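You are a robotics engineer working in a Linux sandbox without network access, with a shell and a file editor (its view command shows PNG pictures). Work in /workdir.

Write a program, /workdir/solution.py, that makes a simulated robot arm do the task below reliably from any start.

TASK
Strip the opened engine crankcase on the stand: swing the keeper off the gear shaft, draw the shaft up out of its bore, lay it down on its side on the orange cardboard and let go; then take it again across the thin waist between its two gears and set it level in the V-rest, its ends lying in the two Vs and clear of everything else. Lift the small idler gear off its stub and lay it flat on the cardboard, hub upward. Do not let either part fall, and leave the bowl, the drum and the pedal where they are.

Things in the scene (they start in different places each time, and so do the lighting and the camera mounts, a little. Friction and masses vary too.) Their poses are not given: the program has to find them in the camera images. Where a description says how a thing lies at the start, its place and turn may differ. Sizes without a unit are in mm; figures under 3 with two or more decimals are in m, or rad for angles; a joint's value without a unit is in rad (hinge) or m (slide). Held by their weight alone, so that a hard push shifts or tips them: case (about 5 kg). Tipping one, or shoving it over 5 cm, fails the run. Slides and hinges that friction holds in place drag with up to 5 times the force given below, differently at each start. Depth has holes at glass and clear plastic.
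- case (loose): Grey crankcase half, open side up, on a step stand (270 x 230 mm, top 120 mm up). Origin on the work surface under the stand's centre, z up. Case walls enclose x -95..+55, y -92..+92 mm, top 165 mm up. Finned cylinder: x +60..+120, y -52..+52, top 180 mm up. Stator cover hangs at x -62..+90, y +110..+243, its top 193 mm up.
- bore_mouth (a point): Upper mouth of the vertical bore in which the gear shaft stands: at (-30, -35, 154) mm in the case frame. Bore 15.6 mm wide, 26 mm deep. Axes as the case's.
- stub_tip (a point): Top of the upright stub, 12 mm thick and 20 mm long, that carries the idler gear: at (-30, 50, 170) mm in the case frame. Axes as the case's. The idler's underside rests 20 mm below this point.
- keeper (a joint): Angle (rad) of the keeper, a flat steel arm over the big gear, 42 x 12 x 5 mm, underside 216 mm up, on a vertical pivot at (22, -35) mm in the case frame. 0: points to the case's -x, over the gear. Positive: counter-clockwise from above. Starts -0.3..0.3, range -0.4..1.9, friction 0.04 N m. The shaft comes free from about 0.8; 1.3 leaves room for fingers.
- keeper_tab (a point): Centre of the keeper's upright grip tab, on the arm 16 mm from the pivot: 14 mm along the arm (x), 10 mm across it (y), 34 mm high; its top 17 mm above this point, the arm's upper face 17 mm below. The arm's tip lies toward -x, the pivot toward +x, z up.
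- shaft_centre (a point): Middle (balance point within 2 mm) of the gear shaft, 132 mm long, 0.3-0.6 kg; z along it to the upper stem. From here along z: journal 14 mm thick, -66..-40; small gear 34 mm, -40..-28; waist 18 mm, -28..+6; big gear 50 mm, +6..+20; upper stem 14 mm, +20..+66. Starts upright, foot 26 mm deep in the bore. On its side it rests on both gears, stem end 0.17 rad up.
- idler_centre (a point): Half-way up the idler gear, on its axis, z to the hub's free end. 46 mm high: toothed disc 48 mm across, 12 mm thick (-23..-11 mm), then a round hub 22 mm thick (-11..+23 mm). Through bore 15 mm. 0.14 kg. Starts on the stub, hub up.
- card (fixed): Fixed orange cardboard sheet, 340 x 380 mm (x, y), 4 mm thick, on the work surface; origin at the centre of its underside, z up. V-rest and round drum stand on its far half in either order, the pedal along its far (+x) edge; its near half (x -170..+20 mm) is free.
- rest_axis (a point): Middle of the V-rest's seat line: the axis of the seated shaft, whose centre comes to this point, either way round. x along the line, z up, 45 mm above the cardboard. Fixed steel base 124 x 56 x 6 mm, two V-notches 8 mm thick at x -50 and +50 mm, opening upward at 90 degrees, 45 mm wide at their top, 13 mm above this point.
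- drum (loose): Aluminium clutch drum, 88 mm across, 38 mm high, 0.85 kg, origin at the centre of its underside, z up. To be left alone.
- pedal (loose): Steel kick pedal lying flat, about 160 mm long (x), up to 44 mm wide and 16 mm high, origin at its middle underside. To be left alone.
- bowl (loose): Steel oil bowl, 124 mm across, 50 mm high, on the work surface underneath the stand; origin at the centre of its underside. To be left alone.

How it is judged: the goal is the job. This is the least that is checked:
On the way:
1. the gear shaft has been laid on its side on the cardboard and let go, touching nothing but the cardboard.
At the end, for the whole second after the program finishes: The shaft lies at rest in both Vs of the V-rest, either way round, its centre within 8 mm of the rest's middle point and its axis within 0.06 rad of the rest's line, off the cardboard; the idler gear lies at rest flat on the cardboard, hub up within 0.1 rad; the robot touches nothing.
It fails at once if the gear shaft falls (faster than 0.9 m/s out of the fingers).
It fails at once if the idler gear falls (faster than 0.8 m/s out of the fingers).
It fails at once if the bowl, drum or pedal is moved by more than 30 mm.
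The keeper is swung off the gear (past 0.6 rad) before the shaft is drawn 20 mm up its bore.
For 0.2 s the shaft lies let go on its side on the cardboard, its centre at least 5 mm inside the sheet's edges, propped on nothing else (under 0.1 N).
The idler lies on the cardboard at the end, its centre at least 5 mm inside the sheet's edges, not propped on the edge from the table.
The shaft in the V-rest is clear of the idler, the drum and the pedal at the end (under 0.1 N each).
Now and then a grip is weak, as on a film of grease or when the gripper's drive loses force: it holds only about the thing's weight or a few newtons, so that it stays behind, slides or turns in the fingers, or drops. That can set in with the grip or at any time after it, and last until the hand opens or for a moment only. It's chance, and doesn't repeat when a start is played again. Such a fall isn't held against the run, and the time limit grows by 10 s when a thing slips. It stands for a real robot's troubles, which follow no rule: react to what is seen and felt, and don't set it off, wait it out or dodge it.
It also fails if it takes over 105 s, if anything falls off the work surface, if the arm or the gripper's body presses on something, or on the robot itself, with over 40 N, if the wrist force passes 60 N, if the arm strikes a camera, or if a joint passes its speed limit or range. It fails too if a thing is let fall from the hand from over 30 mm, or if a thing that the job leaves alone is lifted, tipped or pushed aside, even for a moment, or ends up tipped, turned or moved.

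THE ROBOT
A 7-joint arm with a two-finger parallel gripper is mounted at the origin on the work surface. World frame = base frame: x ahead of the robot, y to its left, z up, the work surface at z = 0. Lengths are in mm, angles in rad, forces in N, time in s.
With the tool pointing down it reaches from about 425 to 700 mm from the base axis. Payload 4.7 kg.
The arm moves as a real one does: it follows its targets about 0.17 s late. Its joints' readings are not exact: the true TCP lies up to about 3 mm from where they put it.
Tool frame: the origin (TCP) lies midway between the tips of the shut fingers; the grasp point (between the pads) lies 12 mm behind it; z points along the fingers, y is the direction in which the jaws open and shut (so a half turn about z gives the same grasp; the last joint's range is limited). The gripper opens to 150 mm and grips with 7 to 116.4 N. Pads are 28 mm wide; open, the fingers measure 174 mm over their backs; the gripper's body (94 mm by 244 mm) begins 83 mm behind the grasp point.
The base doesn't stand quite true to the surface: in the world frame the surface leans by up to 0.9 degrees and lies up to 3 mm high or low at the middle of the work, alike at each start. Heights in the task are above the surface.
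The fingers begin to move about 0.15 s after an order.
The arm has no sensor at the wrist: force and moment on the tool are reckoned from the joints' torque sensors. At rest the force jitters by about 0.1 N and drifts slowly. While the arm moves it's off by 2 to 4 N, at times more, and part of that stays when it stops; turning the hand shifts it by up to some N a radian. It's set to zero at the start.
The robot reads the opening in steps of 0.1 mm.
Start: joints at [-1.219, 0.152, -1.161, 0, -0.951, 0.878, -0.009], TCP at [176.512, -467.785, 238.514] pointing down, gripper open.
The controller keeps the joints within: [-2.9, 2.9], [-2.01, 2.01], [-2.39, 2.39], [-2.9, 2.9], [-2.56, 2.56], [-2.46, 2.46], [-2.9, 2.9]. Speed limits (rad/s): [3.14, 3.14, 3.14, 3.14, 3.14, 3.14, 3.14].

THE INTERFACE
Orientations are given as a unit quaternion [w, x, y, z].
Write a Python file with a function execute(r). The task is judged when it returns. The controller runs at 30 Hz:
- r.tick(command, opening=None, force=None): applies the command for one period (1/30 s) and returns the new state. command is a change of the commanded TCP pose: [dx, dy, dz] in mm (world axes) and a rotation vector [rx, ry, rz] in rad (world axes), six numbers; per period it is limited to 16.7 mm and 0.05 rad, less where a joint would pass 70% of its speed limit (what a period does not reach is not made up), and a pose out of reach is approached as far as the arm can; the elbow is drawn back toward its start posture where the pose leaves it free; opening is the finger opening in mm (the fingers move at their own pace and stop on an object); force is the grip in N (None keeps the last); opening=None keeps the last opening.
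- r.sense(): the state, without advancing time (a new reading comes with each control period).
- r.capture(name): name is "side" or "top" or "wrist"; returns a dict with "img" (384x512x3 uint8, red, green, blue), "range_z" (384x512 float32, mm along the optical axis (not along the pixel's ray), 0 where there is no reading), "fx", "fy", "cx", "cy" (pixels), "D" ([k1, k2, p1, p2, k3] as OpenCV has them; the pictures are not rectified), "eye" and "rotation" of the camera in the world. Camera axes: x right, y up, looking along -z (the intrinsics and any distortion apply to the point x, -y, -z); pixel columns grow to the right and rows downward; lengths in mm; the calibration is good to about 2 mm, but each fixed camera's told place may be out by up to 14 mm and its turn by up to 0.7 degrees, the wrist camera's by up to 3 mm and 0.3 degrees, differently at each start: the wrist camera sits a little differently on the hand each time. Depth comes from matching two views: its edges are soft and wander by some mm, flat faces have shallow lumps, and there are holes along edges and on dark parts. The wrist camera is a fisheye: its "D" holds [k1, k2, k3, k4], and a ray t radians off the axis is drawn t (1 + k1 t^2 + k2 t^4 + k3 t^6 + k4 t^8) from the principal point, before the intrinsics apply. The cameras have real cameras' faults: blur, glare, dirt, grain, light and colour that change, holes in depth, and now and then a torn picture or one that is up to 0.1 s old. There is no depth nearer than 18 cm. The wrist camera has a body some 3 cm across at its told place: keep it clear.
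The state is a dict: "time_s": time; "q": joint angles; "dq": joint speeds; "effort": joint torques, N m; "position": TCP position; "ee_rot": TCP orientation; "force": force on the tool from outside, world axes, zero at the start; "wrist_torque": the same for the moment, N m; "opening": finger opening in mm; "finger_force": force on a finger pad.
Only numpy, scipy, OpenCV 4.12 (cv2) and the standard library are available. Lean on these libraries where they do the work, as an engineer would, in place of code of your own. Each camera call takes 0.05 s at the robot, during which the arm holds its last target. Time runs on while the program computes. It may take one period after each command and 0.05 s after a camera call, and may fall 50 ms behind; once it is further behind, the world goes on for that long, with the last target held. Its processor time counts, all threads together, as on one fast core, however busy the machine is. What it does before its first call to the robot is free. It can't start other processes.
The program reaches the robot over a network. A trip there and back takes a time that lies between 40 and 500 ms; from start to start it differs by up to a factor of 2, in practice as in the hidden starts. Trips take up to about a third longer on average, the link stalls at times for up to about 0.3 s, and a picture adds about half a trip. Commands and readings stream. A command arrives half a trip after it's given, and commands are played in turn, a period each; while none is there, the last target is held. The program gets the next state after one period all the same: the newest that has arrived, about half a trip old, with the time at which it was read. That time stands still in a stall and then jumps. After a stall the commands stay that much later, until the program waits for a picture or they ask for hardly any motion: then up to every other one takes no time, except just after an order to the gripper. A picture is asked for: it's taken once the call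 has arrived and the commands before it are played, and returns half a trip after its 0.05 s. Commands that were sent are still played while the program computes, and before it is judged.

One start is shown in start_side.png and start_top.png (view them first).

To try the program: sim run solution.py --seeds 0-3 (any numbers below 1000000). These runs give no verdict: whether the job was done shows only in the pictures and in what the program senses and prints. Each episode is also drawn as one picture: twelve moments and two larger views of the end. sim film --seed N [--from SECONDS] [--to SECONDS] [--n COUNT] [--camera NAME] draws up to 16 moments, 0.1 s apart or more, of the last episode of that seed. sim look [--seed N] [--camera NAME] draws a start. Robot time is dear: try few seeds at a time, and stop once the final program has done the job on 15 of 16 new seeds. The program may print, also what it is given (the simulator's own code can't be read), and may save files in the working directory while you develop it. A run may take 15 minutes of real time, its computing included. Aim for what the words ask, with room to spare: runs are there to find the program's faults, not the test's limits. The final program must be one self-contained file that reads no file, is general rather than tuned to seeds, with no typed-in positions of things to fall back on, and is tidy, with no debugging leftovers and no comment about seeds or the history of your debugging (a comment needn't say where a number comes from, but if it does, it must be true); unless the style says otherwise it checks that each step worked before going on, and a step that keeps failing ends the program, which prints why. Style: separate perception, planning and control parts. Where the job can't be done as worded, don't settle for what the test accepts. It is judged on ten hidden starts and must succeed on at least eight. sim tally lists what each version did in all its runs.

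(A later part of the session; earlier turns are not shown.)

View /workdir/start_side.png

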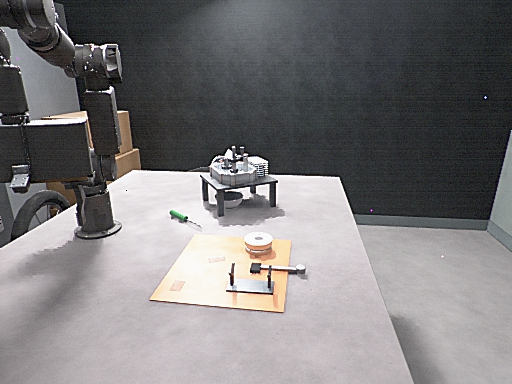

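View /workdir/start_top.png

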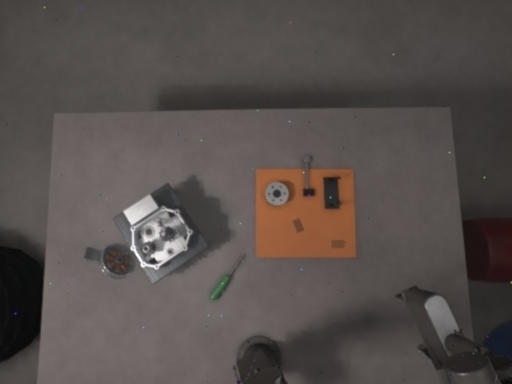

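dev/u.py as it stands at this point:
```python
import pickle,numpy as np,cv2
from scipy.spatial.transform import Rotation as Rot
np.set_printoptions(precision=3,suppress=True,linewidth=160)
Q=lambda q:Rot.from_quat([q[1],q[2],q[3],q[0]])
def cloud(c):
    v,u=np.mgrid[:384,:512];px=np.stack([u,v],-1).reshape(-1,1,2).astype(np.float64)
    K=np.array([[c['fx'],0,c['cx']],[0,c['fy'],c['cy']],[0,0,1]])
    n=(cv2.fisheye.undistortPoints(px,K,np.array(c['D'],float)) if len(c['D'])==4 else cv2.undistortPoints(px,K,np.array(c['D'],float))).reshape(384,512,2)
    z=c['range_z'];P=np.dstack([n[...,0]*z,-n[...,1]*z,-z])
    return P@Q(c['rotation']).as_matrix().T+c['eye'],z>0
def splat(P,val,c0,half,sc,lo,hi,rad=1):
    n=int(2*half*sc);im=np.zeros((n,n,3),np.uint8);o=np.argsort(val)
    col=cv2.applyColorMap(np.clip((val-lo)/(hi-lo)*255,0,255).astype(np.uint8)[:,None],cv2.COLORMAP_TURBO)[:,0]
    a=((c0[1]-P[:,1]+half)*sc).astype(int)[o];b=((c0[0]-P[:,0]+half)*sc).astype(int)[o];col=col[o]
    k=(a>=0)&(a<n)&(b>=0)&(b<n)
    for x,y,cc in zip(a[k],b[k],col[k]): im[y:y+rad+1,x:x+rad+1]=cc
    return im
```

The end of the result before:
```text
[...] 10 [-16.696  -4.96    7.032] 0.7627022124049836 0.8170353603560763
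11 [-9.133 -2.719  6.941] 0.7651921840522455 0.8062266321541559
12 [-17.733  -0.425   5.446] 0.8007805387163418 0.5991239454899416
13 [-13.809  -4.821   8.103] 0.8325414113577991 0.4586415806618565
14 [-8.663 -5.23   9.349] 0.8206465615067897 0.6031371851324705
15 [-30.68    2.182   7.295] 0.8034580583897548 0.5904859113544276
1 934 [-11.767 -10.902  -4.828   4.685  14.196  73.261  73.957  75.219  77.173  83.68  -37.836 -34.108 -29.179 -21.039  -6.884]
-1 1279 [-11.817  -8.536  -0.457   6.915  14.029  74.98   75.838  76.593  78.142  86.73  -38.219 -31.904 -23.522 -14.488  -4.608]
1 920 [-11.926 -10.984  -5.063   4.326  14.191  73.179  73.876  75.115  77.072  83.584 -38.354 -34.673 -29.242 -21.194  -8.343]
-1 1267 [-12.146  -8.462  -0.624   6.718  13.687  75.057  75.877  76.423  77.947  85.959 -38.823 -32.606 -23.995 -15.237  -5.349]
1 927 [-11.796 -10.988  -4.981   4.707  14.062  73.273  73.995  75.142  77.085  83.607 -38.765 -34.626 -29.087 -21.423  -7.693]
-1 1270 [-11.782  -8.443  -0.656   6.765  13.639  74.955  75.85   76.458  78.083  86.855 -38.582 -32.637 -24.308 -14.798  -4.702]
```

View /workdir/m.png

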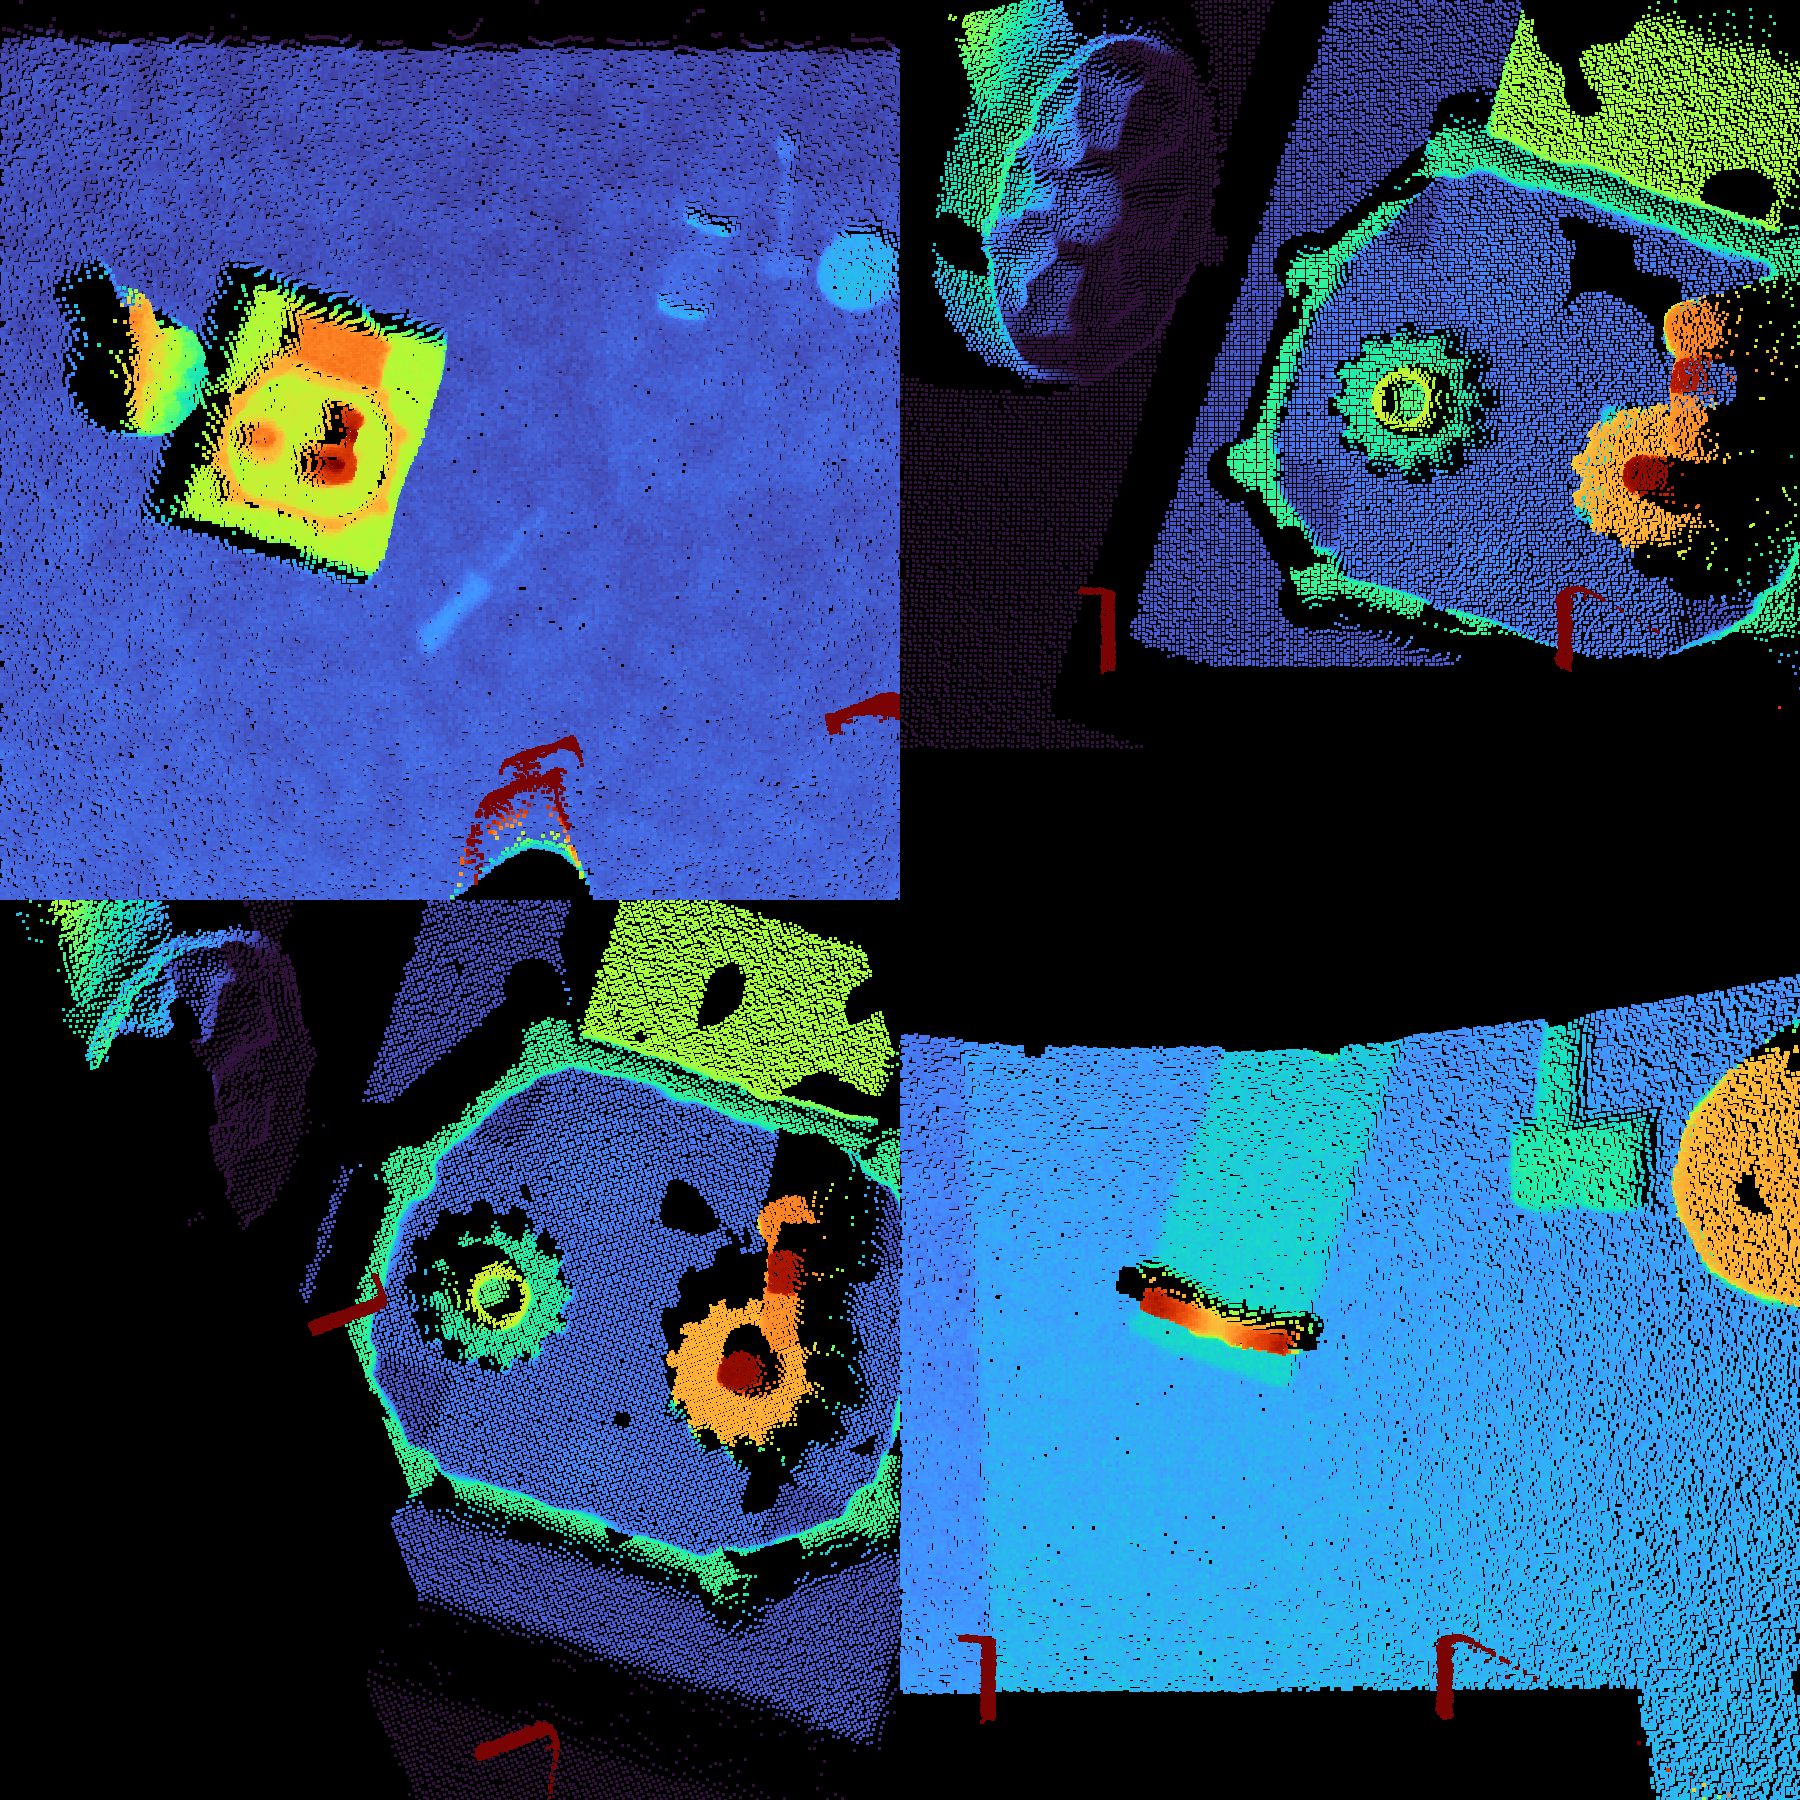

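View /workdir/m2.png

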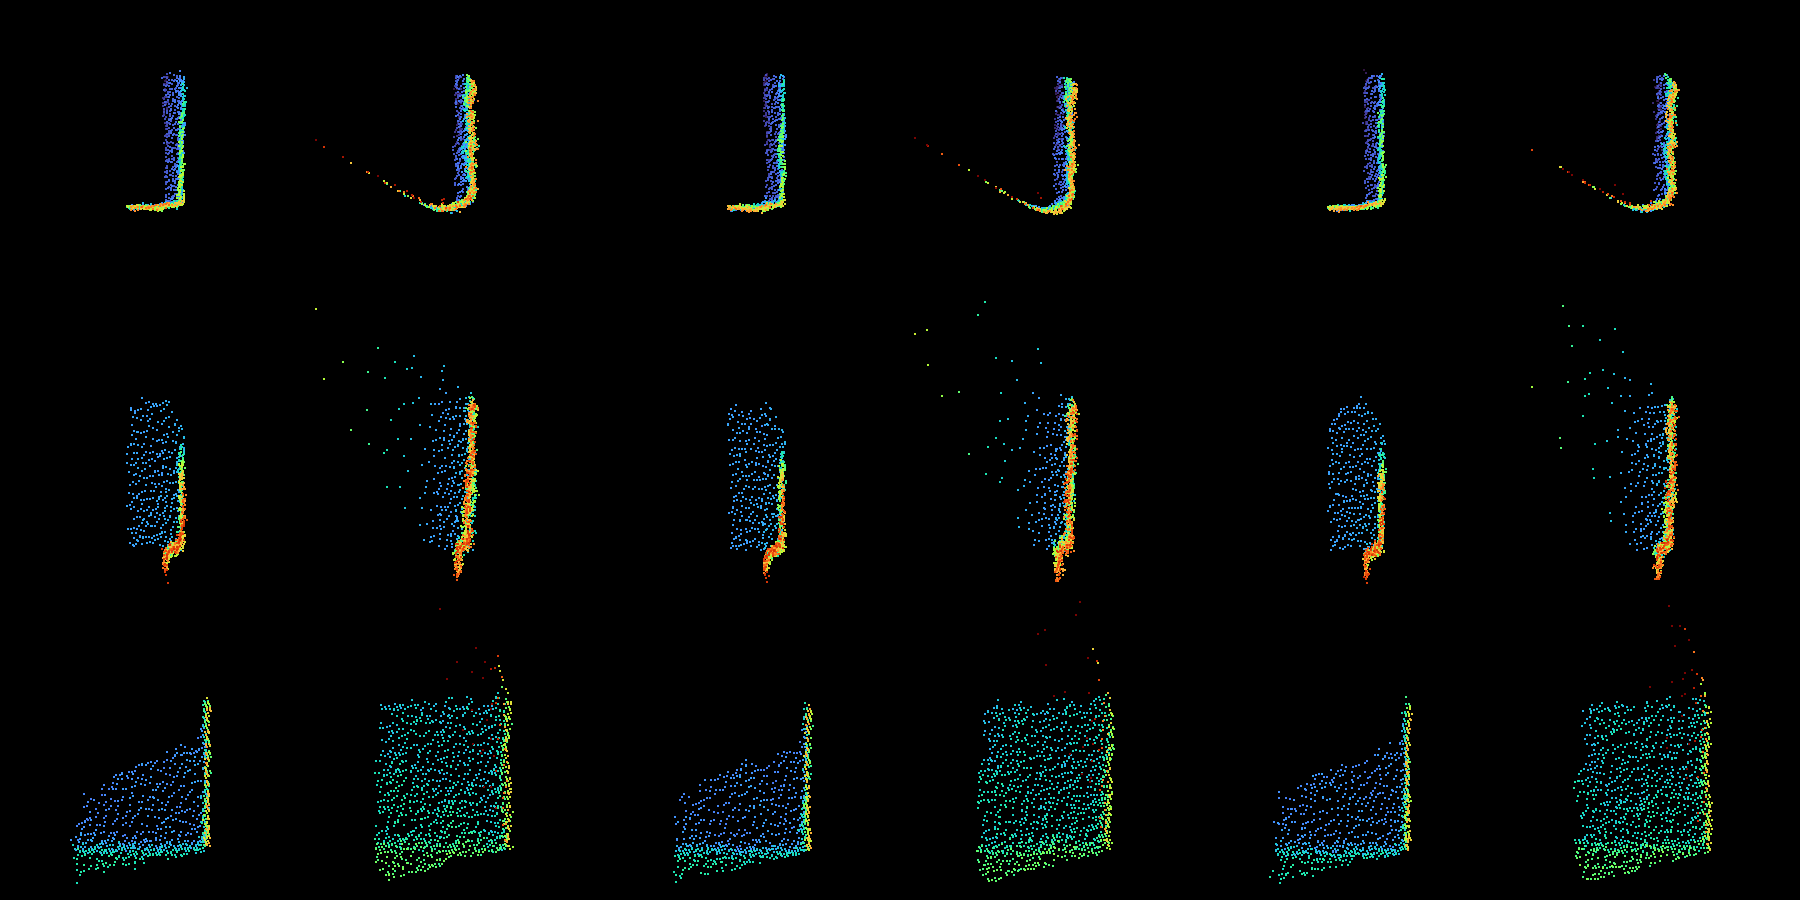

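```bash
cd /workdir && cat > dev/a3.py <<'E'
from u import *
log,caps=pickle.load(open('dev/ex1.pkl','rb'))
off=np.array([176.512,-467.785,238.514])-np.array([174.15676289, -463.58809901,  229.4463769 ])
for i in list(range(125,185,3))+list(range(395,470,3))+list(range(675,730,3)):
    p,s=log[i];print(i,round(s['time_s'],2),p+off,s['position']-p-off,s['force'],s['opening'])
for p,s in log[180:260:3]: print(round(s['time_s'],2),s['opening'],s['finger_force'])
E
python3 dev/a3.py; for s in $(seq 10 25); do sim look --seed $s --camera top >/dev/null; done; ls pics; python3 -c "
import cv2,numpy as np
I=[cv2.imread(f'pics/look_{i}.png')[60:340] for i in range(9,25)]
cv2.imwrite('m.png',np.vstack([np.hstack(I[k:k+4]) for k in (0,4,8,12)]))"
```

View /workdir/m.png

```text
125 4.92 [ 502.355 -154.197  309.068] [-0.337  0.294 -0.163] [-5.968 -2.553  2.425] 149.968
128 5.03 [ 502.355 -154.197  309.068] [-0.26   0.255 -0.229] [-6.207 -2.5    2.425] 149.968
131 5.4 [ 502.61  -154.197  307.539] [-0.382  0.221  1.263] [-6.204 -2.478  2.467] 149.968
134 5.5 [ 503.837 -154.197  300.179] [-1.604  0.215  8.606] [-6.263 -2.712  2.371] 149.968
137 5.59 [ 505.863 -154.197  288.019] [-3.476  0.149 20.762] [-6.793 -2.635  2.485] 149.968
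140 5.7 [ 508.45  -154.197  272.499] [-4.41   0.02  34.392] [-5.756 -2.718  3.581] 149.968
143 5.79 [ 511.357 -154.197  255.059] [-6.748 -0.194 44.81 ] [-5.206 -1.925  3.432] 149.968
146 5.9 [ 514.343 -154.197  237.139] [-7.908 -0.777 49.924] [-4.969 -2.902  3.624] 149.968
149 6.01 [ 517.17  -154.197  220.179] [-8.581 -1.44  50.414] [-4.861 -1.23   2.7  ] 149.968
152 6.1 [ 519.597 -154.197  205.619] [-8.693 -1.75  49.851] [-5.039 -0.672  1.835] 149.968
155 6.19 [ 521.383 -154.197  194.899] [-7.97  -1.728 45.746] [-4.202 -2.713  2.565] 149.968
158 6.29 [ 522.29  -154.197  189.459] [-6.049 -1.747 35.755] [-4.395 -1.733  2.82 ] 149.968
161 6.4 [ 522.355 -154.197  189.068] [-3.732 -1.538 20.146] [-4.495 -2.538  2.648] 149.968
164 6.49 [ 522.355 -154.197  189.068] [-2.029 -1.033  9.778] [-4.905 -2.075  2.713] 149.968
167 6.6 [ 522.355 -154.197  189.068] [-0.849 -0.453  2.953] [-5.04  -2.228  2.511] 149.968
170 6.7 [ 522.355 -154.197  189.068] [-0.072 -0.204  1.216] [-5.065 -1.316  2.865] 149.968
173 6.8 [ 522.355 -154.197  189.068] [ 0.188 -0.018  0.684] [-5.634 -1.269  3.035] 149.968
176 6.89 [ 522.355 -154.197  189.068] [0.297 0.069 0.467] [-5.53  -1.4    3.114] 149.968
179 6.99 [ 522.355 -154.197  189.068] [0.373 0.122 0.311] [-5.477 -1.158  2.903] 149.968
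182 7.38 [ 522.355 -154.197  189.068] [0.566 0.047 0.093] [-5.482 -1.464  2.786] 149.968
395 15.29 [422.355 325.803 409.068] [-1.053 -2.807 -0.489] [-4.645 -2.68   2.568] 149.968
398 15.39 [422.355 325.803 409.068] [-0.982 -0.37  -0.326] [-5.064 -3.388  2.027] 149.968
401 15.49 [422.355 325.803 409.068] [-0.687  0.179 -0.085] [-5.368 -3.573  1.903] 149.968
404 15.58 [422.355 325.803 409.068] [-0.507  0.304 -0.001] [-5.147 -3.741  1.757] 149.968
407 15.69 [422.355 325.803 409.068] [-0.327  0.436  0.215] [-4.938 -3.571  1.703] 149.968
410 16.06 [422.355 325.803 408.839] [0.622 0.204 0.866] [-5.014 -2.717  1.357] 149.968
413 16.17 [422.355 325.803 405.666] [0.59  0.319 4.102] [-5.092 -2.637  1.495] 149.968
416 16.27 [422.355 325.803 399.413] [ 0.483  0.49  10.343] [-5.097 -2.897  1.768] 149.968
419 16.37 [422.355 325.803 390.919] [ 0.016  0.2   17.766] [-5.887 -2.761  3.513] 149.968
422 16.4 [422.355 325.803 381.026] [-0.059  0.142 26.143] [-6.125 -3.093  2.075] 149.968
425 16.57 [422.355 325.803 370.573] [ 1.277  1.16  27.859] [-3.791 -1.382  2.542] 149.968
428 16.66 [422.355 325.803 360.399] [ 0.512  0.556 32.37 ] [-5.111 -1.449  2.62 ] 149.968
431 16.77 [422.355 325.803 351.346] [ 0.394  0.493 33.578] [-5.171 -1.852  2.33 ] 149.968
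434 16.86 [422.355 325.803 344.253] [ 0.344  0.469 31.908] [-4.506 -1.637  2.987] 149.968
437 16.97 [422.355 325.803 339.959] [ 0.283  0.433 25.348] [-5.156 -3.245  2.401] 149.968
440 17.07 [422.355 325.803 339.068] [ 0.22   0.375 16.824] [-4.502 -1.836  3.63 ] 149.968
443 17.17 [422.355 325.803 339.068] [0.107 0.29  8.882] [-5.044 -2.197  2.737] 149.968
446 17.26 [422.355 325.803 339.068] [-0.01   0.189  3.8  ] [-4.986 -2.504  2.106] 149.968
449 17.38 [422.355 325.803 339.068] [-0.052  0.18   0.975] [-4.696 -3.052  2.355] 149.968
452 17.47 [422.355 325.803 339.068] [-0.019  0.21   0.469] [-4.953 -3.735  2.563] 149.968
455 17.56 [422.355 325.803 339.068] [-0.013  0.211  0.27 ] [-5.229 -3.807  2.205] 149.968
458 17.67 [422.355 325.803 339.068] [-0.099  0.138  0.161] [-5.329 -3.835  2.213] 149.968
461 18.07 [422.355 325.803 339.068] [-0.526 -0.178 -0.219] [-4.863 -3.053  2.344] 149.968
464 18.17 [422.355 325.803 339.068] [-0.53  -0.214 -0.242] [-4.873 -2.817  2.257] 149.968
467 18.27 [422.355 325.803 339.068] [-0.575 -0.225 -0.245] [-4.953 -3.027  2.057] 149.968
675 25.93 [475.126  35.565 339.068] [-8.593 65.542  1.79 ] [-3.599 -0.948  3.356] 149.968
678 26.02 [477.911  20.248 339.068] [-7.68  60.211  1.771] [-3.79   0.489  3.099] 149.968
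681 26.13 [480.096   8.23  339.068] [-6.453 49.18   1.771] [-3.987 -1.614  1.8  ] 149.968
684 26.23 [481.591   0.008 339.068] [-6.089 39.007  1.696] [-5.182 -1.243  2.058] 149.968
687 26.33 [482.306  -3.925 339.068] [-5.029 22.704  0.054] [-5.09  -1.491  1.335] 149.968
690 26.43 [482.355  -4.197 339.068] [-3.282  9.491 -0.298] [-5.597 -3.718  2.799] 149.968
693 26.52 [482.355  -4.197 339.068] [-2.378  2.033 -0.442] [-5.366 -0.813  2.314] 149.968
696 26.63 [482.355  -4.197 339.068] [-1.408 -2.931 -0.336] [-5.569 -2.776  1.237] 149.968
699 26.73 [482.355  -4.197 339.068] [-0.805 -3.191 -0.14 ] [-5.594 -2.054  1.444] 149.968
702 26.82 [482.355  -4.197 339.068] [-0.491 -3.226 -0.051] [-5.558 -2.878  1.615] 149.968
705 26.92 [482.355  -4.197 339.068] [-0.305 -2.96  -0.044] [-5.636 -3.124  1.42 ] 149.968
708 26.92 [482.355  -4.197 339.068] [-0.305 -2.96  -0.044] [-5.636 -3.124  1.42 ] 149.968
711 27.12 [482.645  -4.197 338.85 ] [-0.378 -0.845  0.168] [-4.962 -2.769  1.09 ] 149.968
714 27.23 [483.475  -4.197 338.228] [-1.164 -0.258  0.809] [-4.938 -2.528  1.289] 149.968
717 27.32 [484.785  -4.197 337.245] [-2.447 -0.017  1.804] [-4.724 -2.697  1.204] 149.968
720 27.43 [486.515  -4.197 335.948] [-4.082  0.367  3.11 ] [-4.476 -3.341  1.71 ] 149.968
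723 27.52 [488.605  -4.197 334.38 ] [-5.872  3.232  4.394] [-5.014 -2.647  2.337] 149.968
726 27.64 [490.995  -4.197 332.588] [-7.403  7.768  5.368] [-5.807  2.35   1.805] 149.968
729 27.73 [493.625  -4.197 330.615] [-8.8    4.506  6.435] [-5.901 -2.565  2.204] 149.968
7.3 149.968 0.0
7.4 149.968 0.0
7.51 149.968 0.0
7.6 147.49599999999998 0.0
7.7 129.57399999999998 0.0
7.82 104.442 0.0
7.91 84.357 0.0
8.01 62.315 0.0
8.11 40.376 0.0
8.21 31.312 0.0
8.31 30.179 0.0
8.41 29.973 0.0
8.51 29.973 0.0
8.61 29.973 0.0
8.72 29.973 0.0
8.81 29.973 0.0
8.9 29.973 0.0
9.28 29.973 0.0
9.37 29.973 0.0
9.45 29.973 0.0
9.57 21.115 0.0
9.68 4.0169999999999995 0.0
9.77 0.618 0.0
9.88 0.412 0.0
9.98 0.412 0.0
10.07 0.412 0.0
10.18 0.412 0.0
film_1_0.png
look_1.png
look_10.png
look_11.png
look_12.png
look_13.png
look_14.png
look_15.png
look_16.png
look_17.png
look_18.png
look_19.png
look_2.png
look_20.png
look_21.png
look_22.png
look_23.png
look_24.png
look_3.png
look_4.png
look_5.png
look_6.png
look_7.png
look_8.png
look_9.png
```

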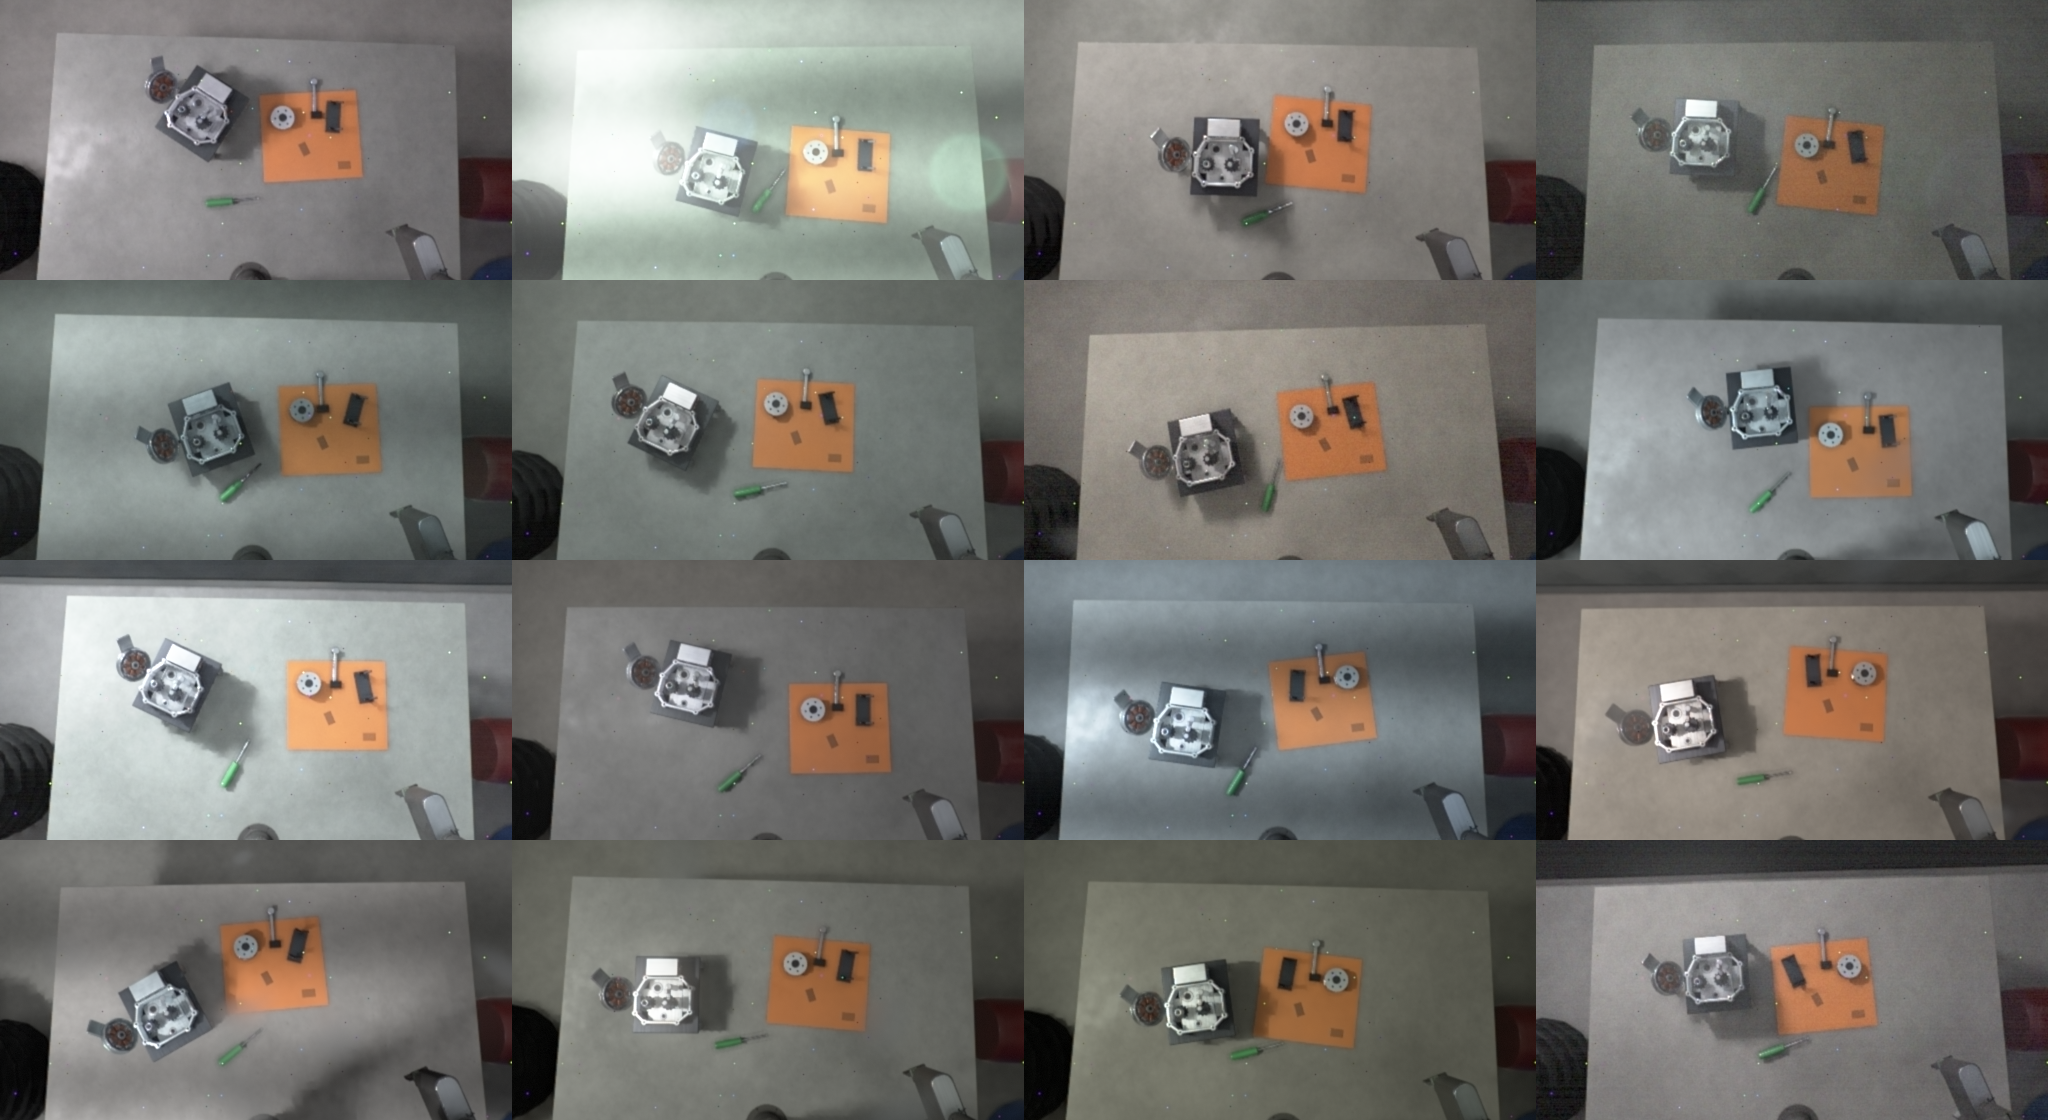

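```bash
cd /workdir && cat > dev/ik.py <<'E'
from u import *
ax=[2,1,1,2,1,1,2];sg=[1,1,-1,1,-1,1,1]
L=np.array([[0,0,120.52],[0,3.38,120.52],[0,3.38,341.6],[0,3.38,186.165],[0,-1.843,186.165],[0,-1.844,114.84],[0,-1.843,181.025],[0,0,181.025]])
q0=np.array([-1.219,0.152,-1.161,0,-0.951,0.878,-0.009]);lim=np.array([2.9,2.01,2.39,2.9,2.56,2.46,2.9])
def fk(q):
    R=np.eye(3);P=np.zeros(3);A=[];O=[]
    for i in range(7):
        P=P+R@L[i];v=np.zeros(3);v[ax[i]]=sg[i];A.append(R@v);O.append(P);R=R@cv2.Rodrigues(v*q[i])[0]
    P=P+R@L[7];return P,R,np.array([np.r_[np.cross(a,P-o)/1000,a] for a,o in zip(A,O)]).T
def hand(f,l): return (Rot.from_euler('ZY',[f,l])*Rot.from_euler('y',np.pi)).as_matrix()
def go(q,a,b,n=60):
    for u in np.linspace(0,1,n):
        p=a+(b-a)*u;R=hand(p[3],p[4]);T=np.array([p[0]*np.cos(p[1]),p[0]*np.sin(p[1]),p[2]])+12*R[:,2]
        for k in range(3):
            P,Rc,J=fk(q);e=np.r_[(T-P)/1000,Rot.from_matrix(R@Rc.T).as_rotvec()]
            Ji=J.T@np.linalg.inv(J@J.T+1e-5*np.eye(6));q=np.clip(q+Ji@e+0.05*(np.eye(7)-Ji@J)@(q0-q),-lim,lim)
    return q,np.linalg.norm(T-fk(q)[0])
if __name__=='__main__':
  s=np.array([500,-1.21,250,-1.21,0])
  for r in (420,500,600,700):
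    for b in (1.57,1.9,2.2):
        m=np.array([r,0,300,b,0]);q,_=go(q0,s,m)
        print(r,b,'grasp',*go(q,m,np.array([r,0,240,b,.75])),'| upright',*go(q,m,np.array([r,0,120,b,.75])),'| lay',*go(q,m,np.array([r,0,36,b,-.65])))
E
python3 dev/ik.py | sed 's/\([0-9]\.[0-9][0-9]\)[0-9]*/\1/g'
cat > dev/a4.py <<'E'
from u import *
log,caps=pickle.load(open('dev/ex1.pkl','rb'))
for i in (9,11):
    P,ok=cloud(caps[i]);p=P[ok];p=p[(np.hypot(p[:,0]-470,p[:,1]-270)<110)&(p[:,2]<280)]
    h,e=np.histogram(p[:,2]-6.2,np.arange(110,270,2));print([(int(a),int(b)) for a,b in zip(e,h) if b>25])
E
python3 dev/a4.py
```

```text
420 1.57 grasp [ 0.62  0.13 -1.45 -0.64 -0.98  0.97 -1.07] 0.00 | upright [ 0.61  0.23 -1.63 -0.60 -0.91  0.81 -0.91] 0.00 | lay [-0.57  0.29  -1.69  0.53 -0.93  0.61 -2.26] 0.00
420 1.9 grasp [ 0.71 -0.07 -1.68 -0.70 -0.97  0.82 -1.25] 0.00 | upright [ 0.70  0.02 -1.87 -0.68 -0.89  0.67 -1.07] 0.00 | lay [-0.47  0.44 -1.48  0.43 -0.96  0.73 -2.42] 0.00
420 2.2 grasp [ 0.77 -0.30 -1.88 -0.74 -0.97  0.69 -1.45] 0.00 | upright [ 0.76 -0.19 -2.09 -0.75 -0.87  0.54 -1.25] 0.00 | lay [-0.37   0.55 -1.31  0.34 -0.98  0.84 -2.57] 0.00
500 1.57 grasp [ 0.53  0.31 -1.26  -0.67 -0.88   1.04  -1.15] 0.00 | upright [ 0.52  0.40 -1.42 -0.63 -0.83  0.87 -1.00] 0.00 | lay [-0.5    0.46 -1.46  0.56  -0.91  0.64 -2.17] 0.00
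500 1.9 grasp [ 0.6    0.1   -1.52 -0.72 -0.87  0.84 -1.33] 0.00 | upright [ 0.59  0.19 -1.69 -0.72  -0.80  0.69 -1.16] 0.00 | lay [-0.41  0.63  -1.21  0.46 -0.94  0.80 -2.34] 0.00
500 2.2 grasp [ 0.62 -0.11 -1.74 -0.75 -0.85   0.67 -1.53] 0.00 | upright [ 0.61 -0.01 -1.93 -0.78 -0.77   0.53 -1.33] 0.00 | lay [-0.32  0.75 -1.01  0.37 -0.94  0.95 -2.50] 0.00
600 1.57 grasp [ 0.44  0.56 -0.95 -0.70 -0.72  1.17 -1.26] 0.00 | upright [ 0.44  0.64 -1.11 -0.67 -0.72  0.99 -1.11] 0.00 | lay [-0.42  0.70 -1.12   0.58 -0.87  0.73 -2.06 ] 0.00
600 1.9 grasp [ 0.49   0.33 -1.26 -0.74 -0.74  0.91  -1.43] 0.00 | upright [ 0.48  0.42 -1.42 -0.74 -0.71  0.75 -1.26] 0.00 | lay [-0.36   0.89  -0.82  0.50 -0.87  0.97 -2.22] 0.00
600 2.2 grasp [ 0.49   0.12 -1.51 -0.75 -0.72  0.69 -1.62] 0.00 | upright [ 0.48  0.22 -1.68 -0.79 -0.66  0.56  -1.43] 0.00 | lay [-0.28  1.04 -0.56  0.42 -0.80  1.22 -2.39] 0.00
700 1.57 grasp [ 0.36  0.88 -0.52 -0.74 -0.47  1.46 -1.40] 0.00 | upright [ 0.37  0.92 -0.71 -0.70 -0.55   1.22 -1.25 ] 0.00 | lay [-0.36  0.98 -0.69  0.60 -0.76  0.93 -1.92] 0.00
700 1.9 grasp [ 0.40  0.60 -0.93 -0.75  -0.60  1.04 -1.54 ] 0.00 | upright [ 0.40  0.66 -1.09 -0.75 -0.60  0.87 -1.38] 0.00 | lay [-0.30  1.23 -0.29  0.55 -0.57  1.39 -2.07] 0.00
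700 2.2 grasp [ 0.39  0.37 -1.22 -0.74 -0.61  0.77 -1.71] 0.00 | upright [ 0.39  0.46 -1.39 -0.78 -0.57  0.62 -1.53] 0.00 | lay [-0.15  1.34 -0.39  0.43  0.80  2.46  -2.34 ] 37.34
[(116, 179), (118, 1329), (120, 974), (122, 129), (124, 651), (126, 4119), (128, 2682), (130, 539), (132, 166), (134, 134), (136, 101), (138, 107), (140, 100), (142, 111), (144, 111), (146, 126), (148, 130), (150, 157), (152, 201), (154, 206), (156, 235), (158, 341), (160, 697), (162, 924), (164, 755), (166, 144), (168, 70), (170, 47), (172, 36), (174, 35), (176, 44), (178, 47), (180, 46), (182, 37), (184, 48), (186, 41), (188, 32), (190, 59), (192, 73), (194, 38), (198, 29), (202, 44), (204, 45), (206, 56), (208, 74), (210, 114), (212, 617), (214, 268), (216, 91), (218, 124), (220, 194), (222, 187), (224, 47), (226, 28), (240, 26), (244, 26), (248, 33), (250, 35), (252, 78), (254, 49), (256, 32), (258, 104)]
[(116, 30), (118, 729), (120, 1755), (122, 374), (124, 353), (126, 3904), (128, 3604), (130, 829), (132, 240), (134, 174), (136, 152), (138, 163), (140, 134), (142, 147), (144, 153), (146, 133), (148, 140), (150, 145), (152, 164), (154, 199), (156, 186), (158, 338), (160, 680), (162, 957), (164, 1154), (166, 239), (168, 63), (170, 41), (172, 37), (174, 29), (178, 28), (180, 40), (182, 44), (184, 32), (190, 33), (192, 43), (194, 72), (210, 61), (212, 657), (214, 426), (216, 29), (218, 70), (220, 196), (222, 160), (224, 42), (252, 56), (254, 105), (256, 29), (258, 112), (260, 45)]
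```

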